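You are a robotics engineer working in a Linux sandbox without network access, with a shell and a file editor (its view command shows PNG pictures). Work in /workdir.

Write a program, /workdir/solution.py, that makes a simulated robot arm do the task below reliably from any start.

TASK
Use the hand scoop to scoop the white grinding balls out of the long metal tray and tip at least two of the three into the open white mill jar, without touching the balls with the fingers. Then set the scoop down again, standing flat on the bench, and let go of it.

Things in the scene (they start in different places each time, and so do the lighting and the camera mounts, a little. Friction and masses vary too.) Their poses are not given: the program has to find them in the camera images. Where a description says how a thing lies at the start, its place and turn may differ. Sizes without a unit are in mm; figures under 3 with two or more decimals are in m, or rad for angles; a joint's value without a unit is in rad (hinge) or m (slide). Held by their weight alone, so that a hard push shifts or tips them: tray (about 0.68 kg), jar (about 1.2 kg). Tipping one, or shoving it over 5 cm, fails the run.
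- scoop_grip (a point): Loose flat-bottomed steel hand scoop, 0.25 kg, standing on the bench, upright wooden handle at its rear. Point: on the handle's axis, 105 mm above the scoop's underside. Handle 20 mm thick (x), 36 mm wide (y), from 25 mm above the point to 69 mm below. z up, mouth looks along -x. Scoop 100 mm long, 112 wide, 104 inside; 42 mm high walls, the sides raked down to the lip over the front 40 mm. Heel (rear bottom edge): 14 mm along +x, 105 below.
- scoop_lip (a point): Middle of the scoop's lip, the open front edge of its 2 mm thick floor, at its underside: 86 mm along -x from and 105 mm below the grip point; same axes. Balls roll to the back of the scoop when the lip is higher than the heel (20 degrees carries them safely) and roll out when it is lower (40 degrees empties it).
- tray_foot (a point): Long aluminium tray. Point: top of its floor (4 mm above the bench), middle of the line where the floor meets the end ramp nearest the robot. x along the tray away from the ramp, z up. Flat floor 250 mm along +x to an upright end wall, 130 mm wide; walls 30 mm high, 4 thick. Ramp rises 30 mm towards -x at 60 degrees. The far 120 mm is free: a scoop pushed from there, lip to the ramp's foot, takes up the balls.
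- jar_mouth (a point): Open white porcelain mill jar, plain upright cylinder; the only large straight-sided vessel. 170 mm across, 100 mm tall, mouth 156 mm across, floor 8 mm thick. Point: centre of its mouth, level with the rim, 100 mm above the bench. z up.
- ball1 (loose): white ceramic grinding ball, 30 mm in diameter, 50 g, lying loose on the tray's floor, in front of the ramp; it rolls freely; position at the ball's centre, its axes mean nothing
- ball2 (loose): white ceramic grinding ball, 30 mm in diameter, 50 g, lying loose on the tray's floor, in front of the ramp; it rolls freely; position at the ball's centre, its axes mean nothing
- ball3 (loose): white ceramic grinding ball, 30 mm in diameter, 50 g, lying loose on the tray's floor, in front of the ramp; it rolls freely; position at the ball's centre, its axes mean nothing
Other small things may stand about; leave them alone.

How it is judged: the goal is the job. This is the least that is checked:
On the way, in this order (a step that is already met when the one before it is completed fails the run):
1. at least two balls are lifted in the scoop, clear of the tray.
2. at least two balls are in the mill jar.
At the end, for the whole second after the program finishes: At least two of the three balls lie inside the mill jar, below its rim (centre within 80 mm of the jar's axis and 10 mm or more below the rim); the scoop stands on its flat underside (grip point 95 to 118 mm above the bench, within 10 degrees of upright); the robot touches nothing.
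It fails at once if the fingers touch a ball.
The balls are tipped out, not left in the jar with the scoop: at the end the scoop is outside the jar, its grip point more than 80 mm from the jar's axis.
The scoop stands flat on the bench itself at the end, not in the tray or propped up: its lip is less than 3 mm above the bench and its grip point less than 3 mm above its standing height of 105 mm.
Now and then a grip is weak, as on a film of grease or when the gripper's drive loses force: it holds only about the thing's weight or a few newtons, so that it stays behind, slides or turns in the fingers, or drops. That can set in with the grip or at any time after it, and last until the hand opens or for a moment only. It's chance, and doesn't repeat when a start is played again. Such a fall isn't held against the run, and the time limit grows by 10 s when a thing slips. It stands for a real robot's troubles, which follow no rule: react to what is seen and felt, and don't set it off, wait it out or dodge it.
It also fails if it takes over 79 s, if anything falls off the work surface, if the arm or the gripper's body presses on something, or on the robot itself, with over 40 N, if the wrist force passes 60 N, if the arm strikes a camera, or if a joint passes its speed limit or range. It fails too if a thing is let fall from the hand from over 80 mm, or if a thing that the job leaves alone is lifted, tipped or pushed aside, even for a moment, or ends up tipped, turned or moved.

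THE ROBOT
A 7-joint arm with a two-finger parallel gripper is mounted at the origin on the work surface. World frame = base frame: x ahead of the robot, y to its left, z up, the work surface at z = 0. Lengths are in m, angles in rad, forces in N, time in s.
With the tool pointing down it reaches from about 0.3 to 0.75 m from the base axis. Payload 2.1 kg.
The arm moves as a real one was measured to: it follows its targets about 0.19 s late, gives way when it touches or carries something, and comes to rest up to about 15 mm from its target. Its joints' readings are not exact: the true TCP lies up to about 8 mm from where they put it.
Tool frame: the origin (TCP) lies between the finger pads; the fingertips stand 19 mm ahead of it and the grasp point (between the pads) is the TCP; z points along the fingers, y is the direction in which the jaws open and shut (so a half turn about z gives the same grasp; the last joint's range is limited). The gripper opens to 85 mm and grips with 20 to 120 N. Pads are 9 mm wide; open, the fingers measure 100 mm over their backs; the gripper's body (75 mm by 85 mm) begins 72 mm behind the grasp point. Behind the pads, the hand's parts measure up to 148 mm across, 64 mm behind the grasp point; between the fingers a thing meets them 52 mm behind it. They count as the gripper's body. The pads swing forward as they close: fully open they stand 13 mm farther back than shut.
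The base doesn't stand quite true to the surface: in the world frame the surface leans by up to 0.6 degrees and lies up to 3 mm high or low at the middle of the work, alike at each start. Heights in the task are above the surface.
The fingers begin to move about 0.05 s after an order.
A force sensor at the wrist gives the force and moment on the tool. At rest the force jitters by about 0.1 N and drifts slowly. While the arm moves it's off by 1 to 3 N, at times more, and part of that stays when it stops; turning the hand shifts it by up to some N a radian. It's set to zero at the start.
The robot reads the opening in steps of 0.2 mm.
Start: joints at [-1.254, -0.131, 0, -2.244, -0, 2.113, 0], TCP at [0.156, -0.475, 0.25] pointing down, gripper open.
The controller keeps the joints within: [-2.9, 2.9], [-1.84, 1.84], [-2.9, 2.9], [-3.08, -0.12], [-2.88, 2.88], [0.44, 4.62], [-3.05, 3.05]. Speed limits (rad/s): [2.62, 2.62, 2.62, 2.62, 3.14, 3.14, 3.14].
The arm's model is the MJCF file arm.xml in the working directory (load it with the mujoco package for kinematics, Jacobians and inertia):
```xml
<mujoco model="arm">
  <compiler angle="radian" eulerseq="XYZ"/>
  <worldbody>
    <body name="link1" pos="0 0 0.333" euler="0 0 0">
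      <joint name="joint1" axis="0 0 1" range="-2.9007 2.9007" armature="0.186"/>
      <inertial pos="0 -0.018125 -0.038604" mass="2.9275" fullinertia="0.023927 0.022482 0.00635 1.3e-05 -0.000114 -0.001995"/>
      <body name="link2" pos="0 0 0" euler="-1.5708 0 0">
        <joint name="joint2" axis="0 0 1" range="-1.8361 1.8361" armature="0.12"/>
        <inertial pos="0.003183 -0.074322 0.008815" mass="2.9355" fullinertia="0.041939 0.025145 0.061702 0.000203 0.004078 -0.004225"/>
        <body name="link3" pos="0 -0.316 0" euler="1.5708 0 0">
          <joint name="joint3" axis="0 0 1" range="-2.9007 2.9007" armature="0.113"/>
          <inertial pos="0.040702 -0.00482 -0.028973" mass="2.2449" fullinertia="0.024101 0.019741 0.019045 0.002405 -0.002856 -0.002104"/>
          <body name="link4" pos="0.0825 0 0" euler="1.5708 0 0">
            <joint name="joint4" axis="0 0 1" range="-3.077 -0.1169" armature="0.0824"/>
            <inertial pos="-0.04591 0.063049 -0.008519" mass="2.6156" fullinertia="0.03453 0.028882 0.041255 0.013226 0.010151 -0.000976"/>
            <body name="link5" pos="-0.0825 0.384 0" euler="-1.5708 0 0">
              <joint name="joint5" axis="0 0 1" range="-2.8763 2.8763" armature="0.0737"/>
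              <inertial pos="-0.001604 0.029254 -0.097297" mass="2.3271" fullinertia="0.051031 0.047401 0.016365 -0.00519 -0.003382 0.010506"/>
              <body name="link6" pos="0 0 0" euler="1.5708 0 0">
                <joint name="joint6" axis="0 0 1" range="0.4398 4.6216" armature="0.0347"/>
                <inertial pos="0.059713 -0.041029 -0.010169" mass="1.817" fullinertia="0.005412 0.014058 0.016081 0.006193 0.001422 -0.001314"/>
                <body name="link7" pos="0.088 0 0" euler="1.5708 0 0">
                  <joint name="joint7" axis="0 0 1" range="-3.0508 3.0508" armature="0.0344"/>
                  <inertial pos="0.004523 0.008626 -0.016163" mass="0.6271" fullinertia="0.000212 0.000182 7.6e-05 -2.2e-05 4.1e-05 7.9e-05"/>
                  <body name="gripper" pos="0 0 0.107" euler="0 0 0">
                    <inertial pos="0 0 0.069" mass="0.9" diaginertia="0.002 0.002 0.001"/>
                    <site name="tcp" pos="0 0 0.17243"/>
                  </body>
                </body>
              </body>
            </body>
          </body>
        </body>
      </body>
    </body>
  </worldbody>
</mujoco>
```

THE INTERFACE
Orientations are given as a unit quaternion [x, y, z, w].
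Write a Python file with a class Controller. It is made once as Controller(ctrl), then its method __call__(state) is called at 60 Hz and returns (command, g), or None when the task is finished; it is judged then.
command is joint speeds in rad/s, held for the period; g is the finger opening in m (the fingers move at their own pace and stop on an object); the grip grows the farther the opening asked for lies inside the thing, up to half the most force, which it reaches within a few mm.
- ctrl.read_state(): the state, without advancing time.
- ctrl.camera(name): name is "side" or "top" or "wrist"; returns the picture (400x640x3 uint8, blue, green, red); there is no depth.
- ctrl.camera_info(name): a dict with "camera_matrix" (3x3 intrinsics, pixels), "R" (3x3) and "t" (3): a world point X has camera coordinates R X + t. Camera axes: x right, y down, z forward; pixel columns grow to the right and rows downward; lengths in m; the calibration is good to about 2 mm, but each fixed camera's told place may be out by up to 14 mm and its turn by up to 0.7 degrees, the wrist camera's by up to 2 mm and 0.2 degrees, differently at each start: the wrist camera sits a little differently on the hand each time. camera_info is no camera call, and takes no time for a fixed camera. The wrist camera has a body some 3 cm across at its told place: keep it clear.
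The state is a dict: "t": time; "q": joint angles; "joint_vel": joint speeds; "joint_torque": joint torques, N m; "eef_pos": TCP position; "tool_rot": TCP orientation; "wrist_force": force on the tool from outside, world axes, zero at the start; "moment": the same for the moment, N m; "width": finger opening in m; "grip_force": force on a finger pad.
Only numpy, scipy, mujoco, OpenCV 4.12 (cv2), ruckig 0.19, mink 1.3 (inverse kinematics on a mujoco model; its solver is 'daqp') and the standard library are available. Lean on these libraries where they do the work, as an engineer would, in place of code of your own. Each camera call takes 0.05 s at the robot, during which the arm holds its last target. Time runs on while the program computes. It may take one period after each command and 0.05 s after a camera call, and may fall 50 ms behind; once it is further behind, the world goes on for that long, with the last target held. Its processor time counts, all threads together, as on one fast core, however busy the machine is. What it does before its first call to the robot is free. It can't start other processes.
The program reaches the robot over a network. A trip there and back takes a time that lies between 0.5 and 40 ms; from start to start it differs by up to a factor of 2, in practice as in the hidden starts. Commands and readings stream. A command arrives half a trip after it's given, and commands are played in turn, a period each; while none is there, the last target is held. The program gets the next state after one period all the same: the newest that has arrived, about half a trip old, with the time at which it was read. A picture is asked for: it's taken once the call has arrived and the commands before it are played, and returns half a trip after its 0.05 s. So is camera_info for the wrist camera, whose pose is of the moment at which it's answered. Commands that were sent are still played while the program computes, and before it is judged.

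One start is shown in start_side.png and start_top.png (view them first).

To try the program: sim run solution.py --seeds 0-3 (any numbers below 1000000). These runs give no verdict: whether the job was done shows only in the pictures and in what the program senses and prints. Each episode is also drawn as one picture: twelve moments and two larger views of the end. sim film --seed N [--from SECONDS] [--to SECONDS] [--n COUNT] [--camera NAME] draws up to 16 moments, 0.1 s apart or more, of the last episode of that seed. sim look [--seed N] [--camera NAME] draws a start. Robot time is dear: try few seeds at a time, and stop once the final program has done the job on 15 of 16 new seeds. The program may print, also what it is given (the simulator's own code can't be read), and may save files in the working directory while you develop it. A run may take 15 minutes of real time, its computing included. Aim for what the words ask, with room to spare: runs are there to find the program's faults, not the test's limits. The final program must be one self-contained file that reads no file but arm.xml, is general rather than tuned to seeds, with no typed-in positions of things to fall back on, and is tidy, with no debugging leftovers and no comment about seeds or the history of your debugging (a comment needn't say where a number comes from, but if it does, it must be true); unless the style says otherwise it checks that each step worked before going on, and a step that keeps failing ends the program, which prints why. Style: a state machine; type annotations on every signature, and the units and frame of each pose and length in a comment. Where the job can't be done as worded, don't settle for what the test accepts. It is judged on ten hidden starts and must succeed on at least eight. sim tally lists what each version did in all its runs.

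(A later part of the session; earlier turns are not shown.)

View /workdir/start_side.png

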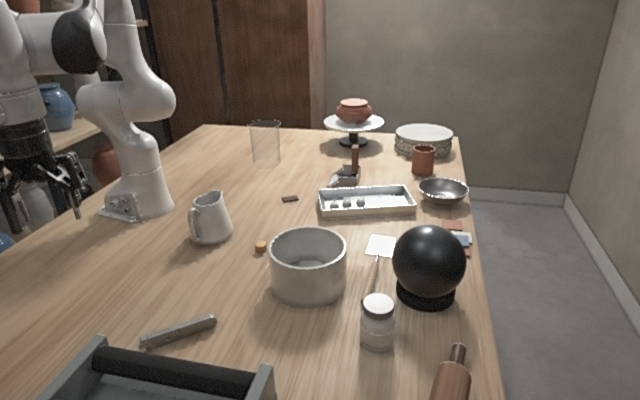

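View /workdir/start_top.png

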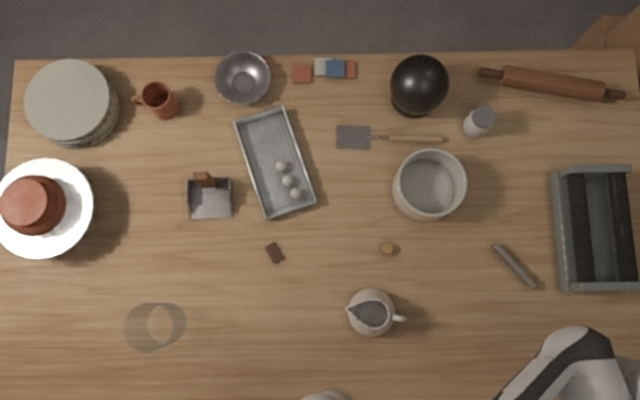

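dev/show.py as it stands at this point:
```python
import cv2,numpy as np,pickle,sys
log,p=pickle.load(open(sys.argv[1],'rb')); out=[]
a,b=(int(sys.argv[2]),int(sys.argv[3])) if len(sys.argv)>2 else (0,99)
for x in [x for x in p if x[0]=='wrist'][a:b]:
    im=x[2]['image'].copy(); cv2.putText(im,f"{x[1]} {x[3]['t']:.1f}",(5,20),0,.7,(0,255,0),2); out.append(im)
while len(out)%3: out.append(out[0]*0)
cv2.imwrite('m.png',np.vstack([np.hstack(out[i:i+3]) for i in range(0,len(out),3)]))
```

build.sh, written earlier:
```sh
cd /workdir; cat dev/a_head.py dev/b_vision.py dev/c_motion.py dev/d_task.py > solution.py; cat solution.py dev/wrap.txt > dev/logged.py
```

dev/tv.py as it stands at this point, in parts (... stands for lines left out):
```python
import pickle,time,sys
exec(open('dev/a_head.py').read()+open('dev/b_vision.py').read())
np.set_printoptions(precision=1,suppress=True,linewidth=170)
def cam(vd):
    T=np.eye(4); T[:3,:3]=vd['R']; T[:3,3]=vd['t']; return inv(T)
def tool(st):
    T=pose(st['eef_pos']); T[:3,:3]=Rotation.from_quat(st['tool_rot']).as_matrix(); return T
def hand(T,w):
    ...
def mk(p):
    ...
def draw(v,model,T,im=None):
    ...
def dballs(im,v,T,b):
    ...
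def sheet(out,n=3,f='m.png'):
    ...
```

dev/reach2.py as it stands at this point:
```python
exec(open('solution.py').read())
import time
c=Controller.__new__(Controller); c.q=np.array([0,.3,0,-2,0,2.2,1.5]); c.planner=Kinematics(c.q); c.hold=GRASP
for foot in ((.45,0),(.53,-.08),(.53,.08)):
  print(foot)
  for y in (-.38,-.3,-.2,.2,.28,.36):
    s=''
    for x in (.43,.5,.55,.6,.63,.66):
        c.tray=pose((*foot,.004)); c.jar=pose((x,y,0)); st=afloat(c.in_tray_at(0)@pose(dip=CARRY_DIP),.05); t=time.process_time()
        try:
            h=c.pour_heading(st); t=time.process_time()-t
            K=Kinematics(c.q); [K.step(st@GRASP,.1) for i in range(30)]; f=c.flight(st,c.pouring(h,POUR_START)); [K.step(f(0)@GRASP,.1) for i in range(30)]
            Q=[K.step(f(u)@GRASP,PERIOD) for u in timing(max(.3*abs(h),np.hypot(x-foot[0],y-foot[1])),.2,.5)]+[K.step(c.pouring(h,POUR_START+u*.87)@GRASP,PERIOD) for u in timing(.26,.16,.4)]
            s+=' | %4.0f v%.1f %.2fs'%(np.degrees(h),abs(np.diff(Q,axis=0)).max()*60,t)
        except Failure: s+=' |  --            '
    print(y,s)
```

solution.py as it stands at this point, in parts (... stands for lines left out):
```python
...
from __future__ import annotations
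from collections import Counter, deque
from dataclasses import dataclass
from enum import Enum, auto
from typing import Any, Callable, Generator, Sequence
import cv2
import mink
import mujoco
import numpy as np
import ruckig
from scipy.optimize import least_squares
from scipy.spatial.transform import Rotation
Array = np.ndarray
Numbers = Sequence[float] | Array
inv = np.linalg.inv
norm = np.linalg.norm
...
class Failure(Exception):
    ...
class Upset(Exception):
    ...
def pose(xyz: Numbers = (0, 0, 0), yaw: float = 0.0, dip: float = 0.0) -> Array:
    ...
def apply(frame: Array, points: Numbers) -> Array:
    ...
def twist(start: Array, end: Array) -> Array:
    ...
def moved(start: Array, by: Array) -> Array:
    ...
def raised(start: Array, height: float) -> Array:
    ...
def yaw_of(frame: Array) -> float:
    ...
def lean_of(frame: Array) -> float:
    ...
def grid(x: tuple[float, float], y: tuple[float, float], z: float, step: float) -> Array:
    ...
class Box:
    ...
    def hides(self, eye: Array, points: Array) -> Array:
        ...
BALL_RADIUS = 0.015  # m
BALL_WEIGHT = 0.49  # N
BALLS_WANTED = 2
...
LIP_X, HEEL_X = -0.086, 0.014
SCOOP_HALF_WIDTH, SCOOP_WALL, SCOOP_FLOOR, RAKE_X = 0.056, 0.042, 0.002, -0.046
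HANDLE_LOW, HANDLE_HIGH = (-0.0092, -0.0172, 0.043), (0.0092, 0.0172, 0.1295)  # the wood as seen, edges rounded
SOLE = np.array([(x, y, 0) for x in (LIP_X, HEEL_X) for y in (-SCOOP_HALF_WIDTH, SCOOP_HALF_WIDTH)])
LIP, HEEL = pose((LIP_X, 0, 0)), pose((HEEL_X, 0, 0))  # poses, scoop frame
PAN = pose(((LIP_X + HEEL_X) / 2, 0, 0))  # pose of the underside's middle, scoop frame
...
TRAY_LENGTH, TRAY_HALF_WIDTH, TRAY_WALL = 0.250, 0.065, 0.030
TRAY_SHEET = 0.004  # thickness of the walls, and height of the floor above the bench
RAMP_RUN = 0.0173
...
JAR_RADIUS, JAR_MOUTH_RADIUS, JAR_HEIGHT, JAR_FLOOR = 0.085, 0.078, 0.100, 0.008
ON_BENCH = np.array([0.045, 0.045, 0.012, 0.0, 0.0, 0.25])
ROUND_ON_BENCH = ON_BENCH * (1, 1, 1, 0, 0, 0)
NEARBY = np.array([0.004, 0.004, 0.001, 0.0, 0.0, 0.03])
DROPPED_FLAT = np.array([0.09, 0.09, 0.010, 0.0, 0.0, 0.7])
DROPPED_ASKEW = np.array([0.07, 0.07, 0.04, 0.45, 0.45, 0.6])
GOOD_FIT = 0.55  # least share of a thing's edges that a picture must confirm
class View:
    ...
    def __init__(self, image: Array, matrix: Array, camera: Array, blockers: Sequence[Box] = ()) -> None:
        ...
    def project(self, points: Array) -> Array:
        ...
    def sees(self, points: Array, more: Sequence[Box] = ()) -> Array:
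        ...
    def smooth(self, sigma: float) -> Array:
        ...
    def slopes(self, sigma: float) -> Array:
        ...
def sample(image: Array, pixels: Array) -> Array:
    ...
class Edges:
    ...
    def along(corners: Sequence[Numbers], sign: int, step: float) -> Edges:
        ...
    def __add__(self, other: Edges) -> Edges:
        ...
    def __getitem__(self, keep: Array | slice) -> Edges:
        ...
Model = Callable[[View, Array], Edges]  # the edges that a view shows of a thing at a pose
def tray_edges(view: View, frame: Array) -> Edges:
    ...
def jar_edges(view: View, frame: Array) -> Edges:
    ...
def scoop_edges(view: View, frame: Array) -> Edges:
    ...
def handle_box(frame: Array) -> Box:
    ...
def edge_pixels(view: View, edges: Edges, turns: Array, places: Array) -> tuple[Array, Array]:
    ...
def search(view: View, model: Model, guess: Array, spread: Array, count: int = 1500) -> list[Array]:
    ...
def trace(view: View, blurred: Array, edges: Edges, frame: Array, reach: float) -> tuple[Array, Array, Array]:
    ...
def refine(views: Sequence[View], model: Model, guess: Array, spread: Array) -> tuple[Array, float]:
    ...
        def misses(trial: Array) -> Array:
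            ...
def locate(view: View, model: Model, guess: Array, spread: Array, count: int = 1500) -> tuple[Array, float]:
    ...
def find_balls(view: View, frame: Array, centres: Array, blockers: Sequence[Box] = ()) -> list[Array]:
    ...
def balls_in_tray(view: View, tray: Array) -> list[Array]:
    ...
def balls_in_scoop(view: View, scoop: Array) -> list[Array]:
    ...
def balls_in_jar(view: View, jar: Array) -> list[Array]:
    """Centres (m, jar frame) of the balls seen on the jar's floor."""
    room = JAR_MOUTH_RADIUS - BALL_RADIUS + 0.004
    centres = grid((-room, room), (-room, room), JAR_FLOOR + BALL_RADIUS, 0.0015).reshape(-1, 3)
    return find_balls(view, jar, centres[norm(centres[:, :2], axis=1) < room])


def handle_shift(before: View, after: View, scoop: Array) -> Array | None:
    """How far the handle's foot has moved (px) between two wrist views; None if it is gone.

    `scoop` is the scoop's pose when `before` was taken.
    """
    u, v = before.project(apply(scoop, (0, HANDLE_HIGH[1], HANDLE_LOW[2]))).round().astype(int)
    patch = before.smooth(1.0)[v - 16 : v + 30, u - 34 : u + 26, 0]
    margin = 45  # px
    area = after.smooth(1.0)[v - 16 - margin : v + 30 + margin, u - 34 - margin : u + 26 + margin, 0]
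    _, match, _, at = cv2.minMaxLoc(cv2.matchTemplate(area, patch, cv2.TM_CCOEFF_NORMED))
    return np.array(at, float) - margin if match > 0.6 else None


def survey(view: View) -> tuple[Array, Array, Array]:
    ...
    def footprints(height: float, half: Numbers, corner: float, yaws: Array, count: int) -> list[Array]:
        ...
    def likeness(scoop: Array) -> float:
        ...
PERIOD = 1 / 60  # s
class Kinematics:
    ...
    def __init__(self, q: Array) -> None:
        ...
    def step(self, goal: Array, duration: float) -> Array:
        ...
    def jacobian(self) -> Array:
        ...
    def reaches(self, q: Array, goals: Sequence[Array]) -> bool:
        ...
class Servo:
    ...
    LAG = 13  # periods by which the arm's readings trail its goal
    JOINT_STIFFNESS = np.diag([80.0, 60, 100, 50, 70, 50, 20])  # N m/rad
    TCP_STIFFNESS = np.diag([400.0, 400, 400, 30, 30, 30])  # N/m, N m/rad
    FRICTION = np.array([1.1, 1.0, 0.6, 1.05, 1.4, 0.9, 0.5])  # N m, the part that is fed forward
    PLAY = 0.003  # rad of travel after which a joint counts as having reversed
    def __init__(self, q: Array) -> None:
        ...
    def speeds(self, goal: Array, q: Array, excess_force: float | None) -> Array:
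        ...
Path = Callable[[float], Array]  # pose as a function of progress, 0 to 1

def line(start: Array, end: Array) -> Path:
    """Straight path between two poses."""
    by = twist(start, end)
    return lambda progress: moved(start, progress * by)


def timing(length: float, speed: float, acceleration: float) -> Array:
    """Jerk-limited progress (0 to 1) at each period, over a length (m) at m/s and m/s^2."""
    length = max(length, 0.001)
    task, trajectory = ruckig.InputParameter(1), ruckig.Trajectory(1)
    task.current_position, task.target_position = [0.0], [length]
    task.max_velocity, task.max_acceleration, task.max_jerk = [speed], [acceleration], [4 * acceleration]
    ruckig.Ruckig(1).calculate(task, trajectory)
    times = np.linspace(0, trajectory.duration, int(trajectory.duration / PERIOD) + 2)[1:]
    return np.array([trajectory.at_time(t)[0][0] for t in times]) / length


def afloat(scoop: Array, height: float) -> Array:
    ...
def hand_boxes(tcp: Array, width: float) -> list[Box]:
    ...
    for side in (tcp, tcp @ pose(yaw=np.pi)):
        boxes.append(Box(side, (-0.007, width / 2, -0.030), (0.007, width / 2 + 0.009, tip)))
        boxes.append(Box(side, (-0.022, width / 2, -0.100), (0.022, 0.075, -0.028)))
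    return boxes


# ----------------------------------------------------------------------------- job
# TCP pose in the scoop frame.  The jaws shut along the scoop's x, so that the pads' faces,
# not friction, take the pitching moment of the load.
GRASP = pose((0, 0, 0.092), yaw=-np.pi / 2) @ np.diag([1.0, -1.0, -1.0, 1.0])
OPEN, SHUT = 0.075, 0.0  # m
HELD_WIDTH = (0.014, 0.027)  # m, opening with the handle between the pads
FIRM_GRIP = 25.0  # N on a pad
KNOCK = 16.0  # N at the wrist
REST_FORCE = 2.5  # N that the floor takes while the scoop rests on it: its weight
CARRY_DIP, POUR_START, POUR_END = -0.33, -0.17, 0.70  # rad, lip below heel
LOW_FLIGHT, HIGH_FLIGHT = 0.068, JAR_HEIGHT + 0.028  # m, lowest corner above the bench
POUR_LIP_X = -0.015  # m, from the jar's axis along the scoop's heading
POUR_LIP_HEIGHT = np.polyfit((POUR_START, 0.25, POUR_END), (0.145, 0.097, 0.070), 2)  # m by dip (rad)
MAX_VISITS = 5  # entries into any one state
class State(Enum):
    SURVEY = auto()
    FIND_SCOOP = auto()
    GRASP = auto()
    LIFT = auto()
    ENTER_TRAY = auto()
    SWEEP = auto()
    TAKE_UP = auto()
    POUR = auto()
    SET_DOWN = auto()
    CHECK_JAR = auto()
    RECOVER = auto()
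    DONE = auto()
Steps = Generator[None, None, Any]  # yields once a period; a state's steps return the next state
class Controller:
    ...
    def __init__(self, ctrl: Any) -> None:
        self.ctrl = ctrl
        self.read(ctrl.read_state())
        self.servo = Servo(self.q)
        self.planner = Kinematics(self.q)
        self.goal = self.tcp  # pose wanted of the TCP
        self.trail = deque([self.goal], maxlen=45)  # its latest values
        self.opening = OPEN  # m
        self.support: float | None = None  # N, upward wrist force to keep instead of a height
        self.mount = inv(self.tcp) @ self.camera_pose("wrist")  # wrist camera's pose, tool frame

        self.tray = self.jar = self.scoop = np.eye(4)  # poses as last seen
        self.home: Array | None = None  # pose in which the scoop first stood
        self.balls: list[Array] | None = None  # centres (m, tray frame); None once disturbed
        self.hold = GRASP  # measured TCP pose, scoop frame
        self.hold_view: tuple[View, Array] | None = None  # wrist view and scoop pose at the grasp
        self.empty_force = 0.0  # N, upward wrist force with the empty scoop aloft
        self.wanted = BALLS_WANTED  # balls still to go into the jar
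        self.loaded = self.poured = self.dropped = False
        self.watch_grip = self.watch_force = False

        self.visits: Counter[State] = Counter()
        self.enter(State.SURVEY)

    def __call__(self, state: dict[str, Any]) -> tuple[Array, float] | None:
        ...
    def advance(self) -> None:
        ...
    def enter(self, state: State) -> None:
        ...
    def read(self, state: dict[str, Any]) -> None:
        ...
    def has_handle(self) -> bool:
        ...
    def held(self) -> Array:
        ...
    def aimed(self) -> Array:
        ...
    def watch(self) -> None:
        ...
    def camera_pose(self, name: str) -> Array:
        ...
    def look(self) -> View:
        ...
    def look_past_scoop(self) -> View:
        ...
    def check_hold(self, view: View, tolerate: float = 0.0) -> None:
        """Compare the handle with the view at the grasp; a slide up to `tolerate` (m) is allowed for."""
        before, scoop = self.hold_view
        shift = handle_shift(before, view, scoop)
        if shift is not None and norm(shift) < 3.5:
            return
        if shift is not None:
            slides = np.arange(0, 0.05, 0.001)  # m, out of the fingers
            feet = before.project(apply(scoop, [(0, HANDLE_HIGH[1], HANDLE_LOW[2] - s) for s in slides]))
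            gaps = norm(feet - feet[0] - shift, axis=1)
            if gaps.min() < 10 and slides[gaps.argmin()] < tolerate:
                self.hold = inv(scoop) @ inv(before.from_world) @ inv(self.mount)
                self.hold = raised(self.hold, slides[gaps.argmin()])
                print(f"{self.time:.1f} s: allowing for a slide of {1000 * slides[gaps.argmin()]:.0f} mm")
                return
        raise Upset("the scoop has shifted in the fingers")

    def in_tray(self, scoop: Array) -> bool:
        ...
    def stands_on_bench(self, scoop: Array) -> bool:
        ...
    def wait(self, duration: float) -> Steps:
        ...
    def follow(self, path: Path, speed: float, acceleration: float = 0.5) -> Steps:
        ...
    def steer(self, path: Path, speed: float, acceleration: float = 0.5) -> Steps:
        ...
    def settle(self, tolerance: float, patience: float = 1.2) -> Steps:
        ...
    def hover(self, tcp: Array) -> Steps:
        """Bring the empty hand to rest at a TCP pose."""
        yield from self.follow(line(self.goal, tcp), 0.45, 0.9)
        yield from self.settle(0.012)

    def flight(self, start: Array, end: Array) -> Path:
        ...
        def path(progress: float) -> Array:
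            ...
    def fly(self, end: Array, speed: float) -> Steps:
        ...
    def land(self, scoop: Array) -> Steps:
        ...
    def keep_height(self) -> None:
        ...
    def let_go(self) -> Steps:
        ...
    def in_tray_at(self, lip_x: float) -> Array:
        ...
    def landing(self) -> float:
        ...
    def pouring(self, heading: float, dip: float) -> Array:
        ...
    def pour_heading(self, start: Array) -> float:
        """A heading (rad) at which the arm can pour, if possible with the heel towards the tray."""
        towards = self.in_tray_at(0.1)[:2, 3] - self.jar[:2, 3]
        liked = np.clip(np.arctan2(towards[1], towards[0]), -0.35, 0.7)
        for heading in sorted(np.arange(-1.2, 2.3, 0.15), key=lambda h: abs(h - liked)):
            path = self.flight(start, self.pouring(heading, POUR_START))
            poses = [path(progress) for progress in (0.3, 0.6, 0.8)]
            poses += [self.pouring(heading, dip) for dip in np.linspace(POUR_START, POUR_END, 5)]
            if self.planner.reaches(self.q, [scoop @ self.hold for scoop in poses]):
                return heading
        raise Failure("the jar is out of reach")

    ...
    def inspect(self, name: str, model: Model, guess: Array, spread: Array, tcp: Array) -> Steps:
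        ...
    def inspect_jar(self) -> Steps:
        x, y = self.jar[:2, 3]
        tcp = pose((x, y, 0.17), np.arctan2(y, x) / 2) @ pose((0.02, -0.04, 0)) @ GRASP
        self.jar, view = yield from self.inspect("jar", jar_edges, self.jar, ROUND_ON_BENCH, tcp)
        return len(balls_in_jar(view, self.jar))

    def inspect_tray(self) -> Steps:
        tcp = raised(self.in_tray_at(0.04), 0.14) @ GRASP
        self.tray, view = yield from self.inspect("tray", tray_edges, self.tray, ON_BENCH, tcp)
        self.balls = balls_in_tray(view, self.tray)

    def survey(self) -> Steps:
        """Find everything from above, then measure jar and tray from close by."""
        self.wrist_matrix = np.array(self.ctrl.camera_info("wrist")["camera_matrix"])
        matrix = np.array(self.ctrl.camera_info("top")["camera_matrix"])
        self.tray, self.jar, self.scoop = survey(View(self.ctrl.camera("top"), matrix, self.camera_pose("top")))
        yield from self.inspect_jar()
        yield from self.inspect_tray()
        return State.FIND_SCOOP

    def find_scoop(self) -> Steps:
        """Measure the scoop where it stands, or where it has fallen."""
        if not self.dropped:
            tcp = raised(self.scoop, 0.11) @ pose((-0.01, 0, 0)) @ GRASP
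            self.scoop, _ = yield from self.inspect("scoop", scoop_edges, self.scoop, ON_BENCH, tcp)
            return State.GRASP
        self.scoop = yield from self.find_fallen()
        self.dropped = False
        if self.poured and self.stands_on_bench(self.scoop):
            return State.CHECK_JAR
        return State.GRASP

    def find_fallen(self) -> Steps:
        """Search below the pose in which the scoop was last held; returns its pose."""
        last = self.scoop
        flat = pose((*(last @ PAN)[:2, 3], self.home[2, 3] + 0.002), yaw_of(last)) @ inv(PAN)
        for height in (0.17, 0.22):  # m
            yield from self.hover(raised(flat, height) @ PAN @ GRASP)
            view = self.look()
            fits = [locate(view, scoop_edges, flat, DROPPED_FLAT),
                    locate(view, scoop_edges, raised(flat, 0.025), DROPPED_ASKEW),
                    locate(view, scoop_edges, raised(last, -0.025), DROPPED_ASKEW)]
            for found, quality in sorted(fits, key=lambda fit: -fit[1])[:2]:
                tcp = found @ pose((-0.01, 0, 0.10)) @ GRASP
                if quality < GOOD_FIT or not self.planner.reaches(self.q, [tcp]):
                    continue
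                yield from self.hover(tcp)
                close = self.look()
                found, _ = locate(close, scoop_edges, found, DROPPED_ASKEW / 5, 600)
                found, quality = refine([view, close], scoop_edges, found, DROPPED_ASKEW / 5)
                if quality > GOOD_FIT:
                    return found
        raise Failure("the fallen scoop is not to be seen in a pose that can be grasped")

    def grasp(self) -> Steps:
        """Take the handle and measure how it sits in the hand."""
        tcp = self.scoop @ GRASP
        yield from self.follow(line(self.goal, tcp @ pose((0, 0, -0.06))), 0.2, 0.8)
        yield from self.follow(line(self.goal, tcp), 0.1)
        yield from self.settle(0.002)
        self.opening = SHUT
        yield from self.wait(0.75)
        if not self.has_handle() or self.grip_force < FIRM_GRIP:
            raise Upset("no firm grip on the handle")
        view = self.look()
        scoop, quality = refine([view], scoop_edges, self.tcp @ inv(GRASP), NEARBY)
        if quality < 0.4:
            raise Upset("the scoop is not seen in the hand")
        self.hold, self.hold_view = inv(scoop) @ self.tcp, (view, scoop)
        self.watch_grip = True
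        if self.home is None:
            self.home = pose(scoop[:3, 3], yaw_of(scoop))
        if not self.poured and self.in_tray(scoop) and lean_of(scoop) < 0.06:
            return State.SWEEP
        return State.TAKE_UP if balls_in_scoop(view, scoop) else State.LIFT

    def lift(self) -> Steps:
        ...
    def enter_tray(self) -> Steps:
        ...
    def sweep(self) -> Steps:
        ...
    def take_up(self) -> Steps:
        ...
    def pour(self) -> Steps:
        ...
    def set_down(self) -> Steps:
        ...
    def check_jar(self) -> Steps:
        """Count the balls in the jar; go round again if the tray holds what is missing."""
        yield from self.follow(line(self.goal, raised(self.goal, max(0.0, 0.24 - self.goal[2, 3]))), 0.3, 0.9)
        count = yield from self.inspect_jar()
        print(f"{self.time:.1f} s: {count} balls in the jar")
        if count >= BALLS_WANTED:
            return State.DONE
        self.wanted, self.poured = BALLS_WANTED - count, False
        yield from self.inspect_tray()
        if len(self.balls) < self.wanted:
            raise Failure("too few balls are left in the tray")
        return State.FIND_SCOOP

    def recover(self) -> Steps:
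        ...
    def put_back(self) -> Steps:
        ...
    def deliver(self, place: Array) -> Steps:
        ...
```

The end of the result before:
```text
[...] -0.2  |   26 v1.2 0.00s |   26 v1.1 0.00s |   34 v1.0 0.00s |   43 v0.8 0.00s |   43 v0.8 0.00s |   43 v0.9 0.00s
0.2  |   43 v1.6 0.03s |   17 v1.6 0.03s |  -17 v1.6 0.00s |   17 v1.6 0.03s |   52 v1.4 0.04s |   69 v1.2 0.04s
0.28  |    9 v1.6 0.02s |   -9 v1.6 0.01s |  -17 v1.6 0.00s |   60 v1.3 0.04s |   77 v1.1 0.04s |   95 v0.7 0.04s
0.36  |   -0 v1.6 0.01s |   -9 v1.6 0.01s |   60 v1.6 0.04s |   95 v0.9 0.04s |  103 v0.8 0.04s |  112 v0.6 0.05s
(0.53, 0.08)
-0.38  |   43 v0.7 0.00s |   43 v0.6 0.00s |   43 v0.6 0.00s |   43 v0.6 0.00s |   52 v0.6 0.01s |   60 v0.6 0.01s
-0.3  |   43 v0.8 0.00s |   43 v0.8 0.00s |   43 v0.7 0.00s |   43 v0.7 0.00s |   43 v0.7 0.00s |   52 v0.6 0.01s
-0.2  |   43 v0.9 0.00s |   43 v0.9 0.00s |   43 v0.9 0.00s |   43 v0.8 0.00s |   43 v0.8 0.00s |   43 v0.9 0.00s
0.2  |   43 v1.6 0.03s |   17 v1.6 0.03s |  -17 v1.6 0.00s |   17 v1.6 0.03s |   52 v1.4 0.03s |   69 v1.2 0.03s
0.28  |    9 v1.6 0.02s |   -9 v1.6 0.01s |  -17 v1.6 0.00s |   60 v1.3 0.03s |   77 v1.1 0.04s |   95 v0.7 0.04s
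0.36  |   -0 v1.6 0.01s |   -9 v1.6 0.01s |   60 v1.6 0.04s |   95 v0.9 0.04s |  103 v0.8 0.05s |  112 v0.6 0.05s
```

```bash
cd /workdir; python3 - <<'E'
import re
s=open('dev/d_task.py').read()
a=s.index("# TCP pose in the scoop frame.");b=s.index("OPEN, SHUT")
s=s[:a]+"GRASP_HEIGHT = 0.092  # m, TCP above the scoop's underside\n"+s[b:]
s=s.replace("self.hold = GRASP  #","self.grip = np.eye(4)  # intended TCP pose, scoop frame\n        self.hold = np.eye(4)  #")
s=s.replace("""        tcp = pose((x, y, 0.17), np.arctan2(y, x) / 2) @ pose((0.02, -0.04, 0)) @ GRASP
""","""        tcp = pose((x, y, 0.17), np.arctan2(y, x) / 2) @ self.grip @ IN_SIGHT
""")
s=s.replace("tcp = raised(self.in_tray_at(0.04), 0.14) @ GRASP","tcp = self.tray @ pose(((TRAY_LENGTH - RAMP_RUN) / 2, 0, 0.13)) @ self.grip @ IN_SIGHT")
s=s.replace("tcp = raised(self.scoop, 0.11) @ pose((-0.01, 0, 0)) @ GRASP","tcp = raised(self.scoop, 0.11) @ PAN @ self.grip @ IN_SIGHT")
s=s.replace("raised(flat, height) @ PAN @ GRASP","raised(flat, height) @ PAN @ self.grip @ IN_SIGHT")
s=s.replace("@ GRASP\n","@ self.grip\n").replace("inv(GRASP)","inv(self.grip)")
s=s.replace("OPEN, SHUT =","IN_SIGHT = pose((0.022, -0.024, 0))  # tool frame: shift that centres what lay straight below the TCP\nOPEN, SHUT =")
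s=s.replace("""        yield from self.inspect_jar()
        yield from self.inspect_tray()
        return State.FIND""","""        # The jaws shut along the scoop's x, so the pads' faces rather than friction take the load's
        # moment.  The wrist is turned the way that leaves its last joint room on the jar's side.
        turn = np.copysign(np.pi / 2, self.jar[1, 3])
        self.grip = self.hold = pose((0, 0, GRASP_HEIGHT), turn) @ np.diag([1.0, -1.0, -1.0, 1.0])
        yield from self.inspect_jar()
        yield from self.inspect_tray()
        return State.FIND""")
s=s.replace("self.follow(line(self.goal, tcp), 0.45, 0.9)","self.follow(arc(self.goal, tcp), 0.5, 0.9)")
s=s.replace("-0.35, 0.7)","-0.7, 0.7)").replace("np.arange(-1.2, 2.3, 0.15)","np.linspace(-1.5, 1.5, 21)")
s=s.replace("feet = before.project(apply(scoop, [(0, HANDLE_HIGH[1], HANDLE_LOW[2] - s) for s in slides]))","feet = before.project(handle_foot(before, scoop) - slides[:, None] * scoop[:3, 2])")
open('dev/d_task.py','w').write(s)
s=open('dev/b_vision.py').read()
s=s.replace("def handle_shift(",'''def handle_foot(view: View, scoop: Array) -> Array:
    """Where the wood of the handle ends (m, world), on its side that faces the camera."""
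    side = np.copysign(HANDLE_HIGH[1], apply(inv(scoop), view.eye)[1])
    return apply(scoop, (0, side, HANDLE_LOW[2]))


def handle_shift(''').replace("apply(scoop, (0, HANDLE_HIGH[1], HANDLE_LOW[2]))","handle_foot(before, scoop)")
open('dev/b_vision.py','w').write(s)
s=open('dev/c_motion.py').read()
s=s.replace("def timing(",'''def arc(start: Array, end: Array) -> Path:
    """Path between two poses that swings round the robot's base."""
    swing = np.arctan2(end[1, 3], end[0, 3]) - np.arctan2(start[1, 3], start[0, 3])  # rad
    rest = line(start, pose(yaw=-swing) @ end)
    return lambda progress: pose(yaw=progress * swing) @ rest(progress)


def timing(''')
open('dev/c_motion.py','w').write(s)
s=open('dev/reach2.py').read()
s=s.replace("c.hold=GRASP","").replace("c.tray=pose(","c.hold=GRASP=pose((0,0,.092),np.sign(y)*np.pi/2)@np.diag([1.,-1,-1,1]); c.q[6]=-1.5*np.sign(y); c.tray=pose(").replace(",(.53,.08)","")
open('dev/reach2.py','w').write(s)
E
sh dev/build.sh; grep -n GRASP solution.py;OMP_NUM_THREADS=1 python3 dev/reach2.py; sim run dev/logged.py --seeds 0-1
```

```text
566:GRASP_HEIGHT = 0.092  # m, TCP above the scoop's underside
583:    GRASP = auto()
876:        self.grip = self.hold = pose((0, 0, GRASP_HEIGHT), turn) @ np.diag([1.0, -1.0, -1.0, 1.0])
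886:            return State.GRASP
891:        return State.GRASP
(0.45, 0)
-0.38  |   43 v0.7 0.00s |   43 v0.6 0.00s |   43 v0.6 0.00s |   43 v0.6 0.00s |   52 v0.6 0.01s |   60 v0.7 0.01s
-0.3  |   43 v0.8 0.00s |   43 v0.8 0.00s |   43 v0.7 0.00s |   43 v0.7 0.00s |   43 v0.7 0.00s |   52 v0.6 0.01s
-0.2  |   43 v0.9 0.00s |   43 v0.9 0.00s |   43 v0.9 0.00s |   43 v0.8 0.00s |   43 v0.8 0.00s |   43 v0.9 0.00s
0.2  |  -43 v0.9 0.00s |  -43 v0.9 0.00s |  -43 v0.9 0.00s |  -43 v0.8 0.00s |  -43 v0.8 0.00s |  -43 v0.9 0.00s
0.28  |  -43 v0.8 0.00s |  -43 v0.8 0.00s |  -43 v0.8 0.00s |  -43 v0.7 0.00s |  -43 v0.7 0.00s |  -43 v1.0 0.00s
0.36  |  -43 v0.7 0.00s |  -43 v0.7 0.00s |  -43 v0.7 0.00s |  -43 v0.6 0.00s |  -43 v0.8 0.00s |  -60 v0.7 0.01s
(0.53, -0.08)
-0.38  |   43 v0.7 0.00s |   43 v0.7 0.00s |   43 v0.7 0.00s |   43 v0.7 0.00s |   52 v0.7 0.01s |   60 v0.8 0.01s
-0.3  |   34 v0.9 0.00s |   43 v0.8 0.00s |   43 v0.8 0.00s |   43 v0.8 0.00s |   43 v0.7 0.00s |   52 v0.8 0.01s
-0.2  |   26 v1.2 0.00s |   26 v1.1 0.00s |   34 v1.0 0.00s |   43 v0.8 0.00s |   43 v0.8 0.00s |   43 v0.9 0.00s
0.2  |  -43 v0.9 0.00s |  -43 v0.9 0.00s |  -43 v0.9 0.00s |  -43 v0.8 0.00s |  -43 v0.8 0.00s |  -43 v0.9 0.00s
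0.28  |  -43 v0.8 0.00s |  -43 v0.8 0.00s |  -43 v0.8 0.00s |  -43 v0.7 0.00s |  -43 v0.7 0.00s |  -43 v1.0 0.00s
0.36  |  -43 v0.7 0.00s |  -43 v0.7 0.00s |  -43 v0.7 0.00s |  -43 v0.6 0.00s |  -43 v0.8 0.00s |  -60 v0.7 0.01s
seed 0: ran (47.27 s, 1.73 s of it while the program computed)
  peaks (forces smoothed over 0.04 s; joint_speed as a share of its limit): {'wrist_N': 5.41, 'joint_speed': 0.44}
  printed:
    log 3468
    24.0 s: balls in the scoop: 3 seen, 4.5 by weight
    33.5 s: a ball seems to have stayed in the scoop
    45.6 s: 3 balls in the jar
    SURVEY 0.0 FIND_SCOOP 4.6 GRASP 6.7 LIFT 10.0 ENTER_TRAY 11.3 SWEEP 17.8 TAKE_UP 21.3 POUR 24.0 SET_DOWN 33.5 CHECK_JAR 42.1 DONE 45.6
    ['j 1.00', 't 0.65', 's 0.75', '0,0', '1,-1', '2,-1', '1,0', '1,0', 's 0.79', 'j 1.00']
seed 1: ran (47.39 s, 1.74 s of it while the program computed)
  peaks (forces smoothed over 0.04 s; joint_speed as a share of its limit): {'wrist_N': 4.56, 'joint_speed': 0.38}
  printed:
    log 25938
    24.8 s: balls in the scoop: 1 seen, 3.2 by weight
    33.9 s: a ball seems to have stayed in the scoop
    45.8 s: 3 balls in the jar
    SURVEY 0.0 FIND_SCOOP 5.6 GRASP 7.6 LIFT 10.9 ENTER_TRAY 12.2 SWEEP 18.5 TAKE_UP 22.0 POUR 24.8 SET_DOWN 33.9 CHECK_JAR 42.4 DONE 45.8
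    ['j 1.00', 't 0.96', 's 0.64', '0,0', '0,-1', '0,0', '0,-2', '0,0', 's 0.75', 'j 1.00']
seed 0 drawn, picture: /workdir/pics/film_7_0.png
seed 1 drawn, picture: /workdir/pics/film_7_1.png
2 run
```

```bash
cd /workdir; python3 dev/show.py data/r_25938.pk; cat > dev/tr.py <<'E'
import pickle,numpy as np,sys
np.set_printoptions(precision=1,suppress=True,linewidth=190)
log,p=pickle.load(open(sys.argv[1],'rb')); a,b,n=map(float,sys.argv[2:5])
for l in [l for l in log if a<l['t']<b][::int(n)]:
    print('%.2f'%l['t'],l['ph'][:5],(l['eef_pos']*1e3).round().astype(int),((l['goal'][:3,3]-l['eef_pos'])*1e3).round().astype(int),l['wrist_force'],'%.1f %.0f'%(l['width']*1e3,l['grip_force']))
E
python3 dev/tr.py data/r_25938.pk 8 42 18
```

View /workdir/m.png

```text
8.01 GRASP [ 481 -311  202] [ 7 -9 -6] [-1.3  2.9  0.4] 75.0 0
8.31 GRASP [ 493 -322  196] [ 33 -27 -23] [-2.5  3.9  1. ] 75.0 0
8.61 GRASP [ 532 -352  171] [ 20 -17 -14] [-0.8  3.5 -0.9] 75.0 0
8.91 GRASP [ 554 -370  151] [-1  0  3] [-1.4  2.1 -1.1] 75.0 0
9.21 GRASP [ 556 -371  151] [ -3   0 -19] [-1.   2.6  1.2] 75.0 0
9.51 GRASP [ 553 -370  126] [  0  -1 -22] [-1.5  2.6 -0.1] 75.0 0
9.81 GRASP [ 553 -370   97] [ 0  0 -2] [-0.8  2.1  0.2] 75.0 0
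10.11 GRASP [ 554 -370   94] [-1  0  1] [-1.4  2.7  0.4] 75.0 0
10.41 GRASP [ 555 -371   95] [-2  0  1] [-1.   2.7  0.1] 35.4 0
10.71 GRASP [ 555 -371   96] [-2  1  0] [-1.   2.8 -0.2] 18.7 59
11.17 LIFT [ 555 -371   96] [-2  1  2] [-0.4  2.2 -0.1] 18.7 59
11.47 LIFT [ 554 -371   98] [-1  1 19] [-0.5  2.5 -3.2] 18.7 59
11.77 LIFT [ 553 -372  120] [1 1 6] [-0.9  2.4 -1.3] 18.7 59
12.07 LIFT [ 552 -370  128] [ 1  0 -2] [-0.9  2.3 -2.1] 18.7 59
12.43 ENTER [ 552 -370  127] [1 0 5] [-1.2  2.2 -2.1] 18.7 59
12.73 ENTER [ 553 -370  133] [ 0  0 22] [-1.3  2.  -2.1] 18.7 59
13.03 ENTER [ 554 -371  160] [-1  0  2] [-1.3  2.7 -0.9] 18.7 59
13.33 ENTER [ 553 -369  164] [ 4 10 -2] [-1.1  2.4 -1.9] 18.7 59
13.63 ENTER [ 561 -348  158] [16 38  4] [-1.4  1.1 -2.7] 18.7 59
13.93 ENTER [ 587 -287  159] [16 47  3] [-1.3  2.6 -1.8] 18.7 59
14.23 ENTER [ 613 -215  161] [18 45  1] [-1.8  2.  -0.1] 18.7 59
14.53 ENTER [ 635 -147  162] [21 44 -1] [-2.1  3.2 -2.7] 18.7 59
14.83 ENTER [659 -83 163] [13 18 -2] [-1.1  3.3 -1.9] 18.7 59
15.13 ENTER [671 -59 161] [ 3 -1  0] [-1.2  2.8 -2. ] 18.7 59
15.43 ENTER [672 -62 161] [ 1  2 -8] [-1.3  2.1 -1.2] 18.7 59
15.73 ENTER [672 -62 148] [ 1  3 -4] [-1.4  3.1 -2.8] 18.7 59
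16.10 ENTER [673 -62 142] [0 2 2] [-1.5  2.2 -1.9] 18.7 59
16.40 ENTER [674 -61 142] [-4 -2 -1] [-1.2  2.6 -2.1] 18.7 59
16.70 ENTER [672 -65 141] [-2  2  0] [-1.6  2.5 -2.2] 18.7 59
17.00 ENTER [671 -64 141] [-1  0 -8] [-1.4  2.7 -1.3] 18.7 59
17.30 ENTER [668 -63 130] [  2   0 -14] [-1.4  2.4 -2.2] 18.7 59
17.60 ENTER [668 -63 112] [ 2  0 -5] [-1.5  2.5 -2.1] 18.7 59
17.90 ENTER [669 -63 106] [ 1  0 -4] [-1.1  2.9 -2.2] 18.7 59
18.20 ENTER [669 -63 101] [ 1  0 -5] [-1.   2.5 -1.7] 18.7 59
18.50 SWEEP [671 -64 100] [-1  0  0] [-1.5  2.3 -1.9] 18.7 59
18.80 SWEEP [671 -64 100] [-3  0  0] [-1.4  2.3 -2.2] 18.7 59
19.10 SWEEP [669 -64 100] [-13   0   0] [-0.8  3.  -0.5] 18.7 59
19.40 SWEEP [658 -67 100] [-19   3   0] [-0.2  1.8 -0.1] 18.7 59
19.70 SWEEP [639 -66 100] [-18   1   0] [-1.4  1.8  0.4] 18.7 59
20.00 SWEEP [619 -66 100] [-16   0   0] [-0.9  2.6  0. ] 18.7 59
20.30 SWEEP [600 -67 100] [-15   0   0] [-1.   2.5 -0.3] 18.7 59
20.60 SWEEP [581 -67 100] [-14   0   0] [-1.4  2.3 -0.1] 18.7 59
20.90 SWEEP [563 -67 100] [-13   0   0] [-1.2  1.2 -0. ] 18.7 59
21.20 SWEEP [547 -67 100] [-9 -1  0] [-0.1  3.1 -0.9] 18.7 59
21.50 SWEEP [536 -68 100] [ 0 -1  0] [-1.3  2.5 -0.4] 18.7 59
21.80 SWEEP [534 -68 100] [2 0 0] [-0.6  2.6 -0.2] 18.7 59
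22.10 TAKE_ [534 -68 100] [2 0 0] [-0.5  2.7 -0.7] 18.7 59
22.40 TAKE_ [534 -68 100] [ 4 -1  1] [-1.4  2.4 -1.6] 18.7 59
22.70 TAKE_ [536 -65 101] [10 -3  4] [-1.1  1.7 -3.2] 18.7 59
23.00 TAKE_ [541 -65 105] [12 -3  2] [-1.   2.7 -3. ] 18.7 59
23.30 TAKE_ [550 -65 106] [ 7 -3  2] [-0.8  2.9 -3. ] 18.7 59
23.60 TAKE_ [557 -66 104] [ 0 -2  4] [-0.8  2.4 -3.4] 18.7 59
23.90 TAKE_ [560 -67 107] [-2 -1 17] [-1.   2.3 -3.6] 18.7 59
24.20 TAKE_ [561 -68 127] [-3  0 15] [-1.1  2.3 -2.7] 18.7 59
24.50 TAKE_ [560 -69 145] [-2  2 -2] [-0.5  2.5 -3.2] 18.7 59
24.93 POUR [556 -68 142] [1 1 1] [-0.9  2.7 -3.7] 18.7 59
25.23 POUR [557 -68 143] [ 1  1 13] [-1.   2.5 -3.9] 18.7 59
25.53 POUR [559 -68 157] [-1  1  5] [-0.6  2.2 -4. ] 18.7 59
25.83 POUR [558 -67 164] [ 1  9 -1] [-0.8  2.2 -3.2] 18.7 59
26.13 POUR [560 -48 164] [ 9 34 14] [-1.5  1.1 -4.4] 18.7 59
26.43 POUR [574   4 183] [ 7 37 28] [-0.7  2.1 -5.3] 18.7 59
26.73 POUR [583  60 220] [ 7 37  4] [-1.8  2.  -1.5] 18.7 59
27.03 POUR [589 115 225] [10 40 -2] [-0.9  3.6 -2.4] 18.7 59
27.33 POUR [595 170 222] [ 9 28  1] [ 0.1  2.7 -3.6] 18.7 59
27.63 POUR [599 205 222] [6 3 1] [-0.   3.1 -3.8] 18.7 59
28.00 POUR [603 204 222] [2 3 1] [-0.1  2.  -3.4] 18.7 59
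28.30 POUR [604 205 223] [1 3 0] [ 0.1  2.3 -3.7] 18.7 59
28.60 POUR [605 209 223] [-3  1 -2] [-0.1  1.6 -3.3] 18.7 59
28.90 POUR [607 216 218] [-13   2  -2] [ 0.5  1.8 -3.3] 18.7 59
29.20 POUR [595 227 212] [-13   1  -1] [-0.6  2.8 -3.8] 18.7 59
29.50 POUR [581 236 208] [-11   5  -1] [-0.4  2.9 -4.4] 18.7 59
29.80 POUR [566 246 204] [-10   7  -2] [-0.9  2.4 -2.9] 18.7 60
30.10 POUR [551 261 201] [-8  4 -2] [-0.6  3.7 -3. ] 18.7 60
30.40 POUR [537 269 198] [1 0 0] [-0.6  3.8 -3.3] 18.7 60
30.70 POUR [537 270 198] [2 0 0] [-0.8  3.1 -2.9] 18.7 60
31.00 POUR [538 268 198] [0 2 0] [-0.5  2.7 -2.8] 18.7 60
31.43 POUR [539 269 198] [0 1 0] [-0.7  2.7 -2.5] 18.7 60
31.88 POUR [539 269 198] [0 1 0] [-0.9  3.  -2.7] 18.7 60
32.17 POUR [539 269 198] [0 1 0] [-0.9  2.9 -2.8] 18.7 60
32.61 POUR [539 270 198] [ 1 -1  0] [-0.9  2.8 -2.7] 18.7 60
32.91 POUR [544 266 199] [ 8 -8  4] [-1.  4. -2.] 18.7 60
33.21 POUR [558 249 205] [ 14 -10   9] [-1.   2.7 -2.5] 18.7 60
33.51 POUR [578 225 220] [11 -2  4] [-0.8  1.9 -1.4] 18.7 60
33.81 POUR [590 212 229] [4 6 0] [ 0.3  2.3 -2.3] 18.7 60
34.11 SET_D [596 214 228] [-1  3 -1] [-0.5  2.4 -2.6] 18.7 60
34.41 SET_D [595 218 225] [ 0 -1 -3] [-0.7  2.6 -2.2] 18.7 60
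34.71 SET_D [595 217 221] [ 0 -7  1] [-0.7  2.1 -2. ] 18.7 60
35.01 SET_D [597 202 220] [ -5 -38   2] [-1.1  2.4 -2.1] 18.7 60
35.31 SET_D [597 142 220] [-10 -60   2] [ 1.   2.8 -2.5] 18.7 60
35.61 SET_D [590  52 217] [ -9 -59 -30] [-0.6  1.3  0.4] 18.7 60
35.91 SET_D [579 -35 174] [ -3 -60 -13] [-1.5  3.3 -1.4] 18.7 60
36.21 SET_D [ 571 -121  159] [ -2 -63   3] [-0.6  2.2 -4.4] 18.7 60
36.51 SET_D [ 565 -208  166] [ -3 -63  -4] [-1.3  2.3 -1.3] 18.7 60
36.81 SET_D [ 558 -292  164] [  0 -49  -2] [-2.6  1.7 -3.8] 18.7 60
37.11 SET_D [ 554 -352  163] [  1 -18  -1] [-1.2  2.2 -2.6] 18.7 60
37.41 SET_D [ 557 -368  162] [-2 -3  0] [-0.9  2.9 -1.7] 18.7 60
37.71 SET_D [ 558 -368  162] [-3 -3  0] [-1.4  2.8 -2.2] 18.7 60
38.08 SET_D [ 556 -371  162] [ -1  -1 -10] [-1.3  2.7 -1.7] 18.7 60
38.38 SET_D [ 555 -370  147] [  0  -2 -14] [-0.9  2.3 -0.9] 18.7 60
38.67 SET_D [ 555 -370  127] [  0  -1 -11] [-0.9  2.7 -2.4] 18.7 60
38.98 SET_D [ 555 -371  112] [ 0  0 -7] [-1.8  2.7 -2.1] 18.7 60
39.27 SET_D [ 555 -371  103] [ 0  0 -4] [-1.3  2.6 -2.1] 18.7 60
39.58 SET_D [ 555 -371   99] [ 0  0 -5] [-1.2  2.6 -2. ] 18.7 60
39.88 SET_D [ 556 -372   96] [-1  0  0] [-1.5  2.6 -1.9] 18.7 60
40.17 SET_D [ 556 -372   97] [-1  0 -1] [-1.4  3.1  0.3] 38.2 0
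40.48 SET_D [ 556 -372   98] [-1  1 -2] [-1.4  2.7  0.2] 75.0 0
40.77 SET_D [ 556 -372   98] [-1  1  7] [-1.3  2.6  0.3] 75.0 0
41.08 SET_D [ 557 -374  114] [-2  3 37] [-0.8  3.2 -0.2] 75.0 0
41.38 SET_D [ 557 -374  164] [-2  3  7] [-1.1  2.5  2.8] 75.0 0
41.67 SET_D [ 555 -372  176] [0 1 3] [-1.1  2.8 -0.2] 75.0 0
41.98 SET_D [ 555 -372  182] [ 0  1 18] [-0.9  2.5  0. ] 75.0 0
```

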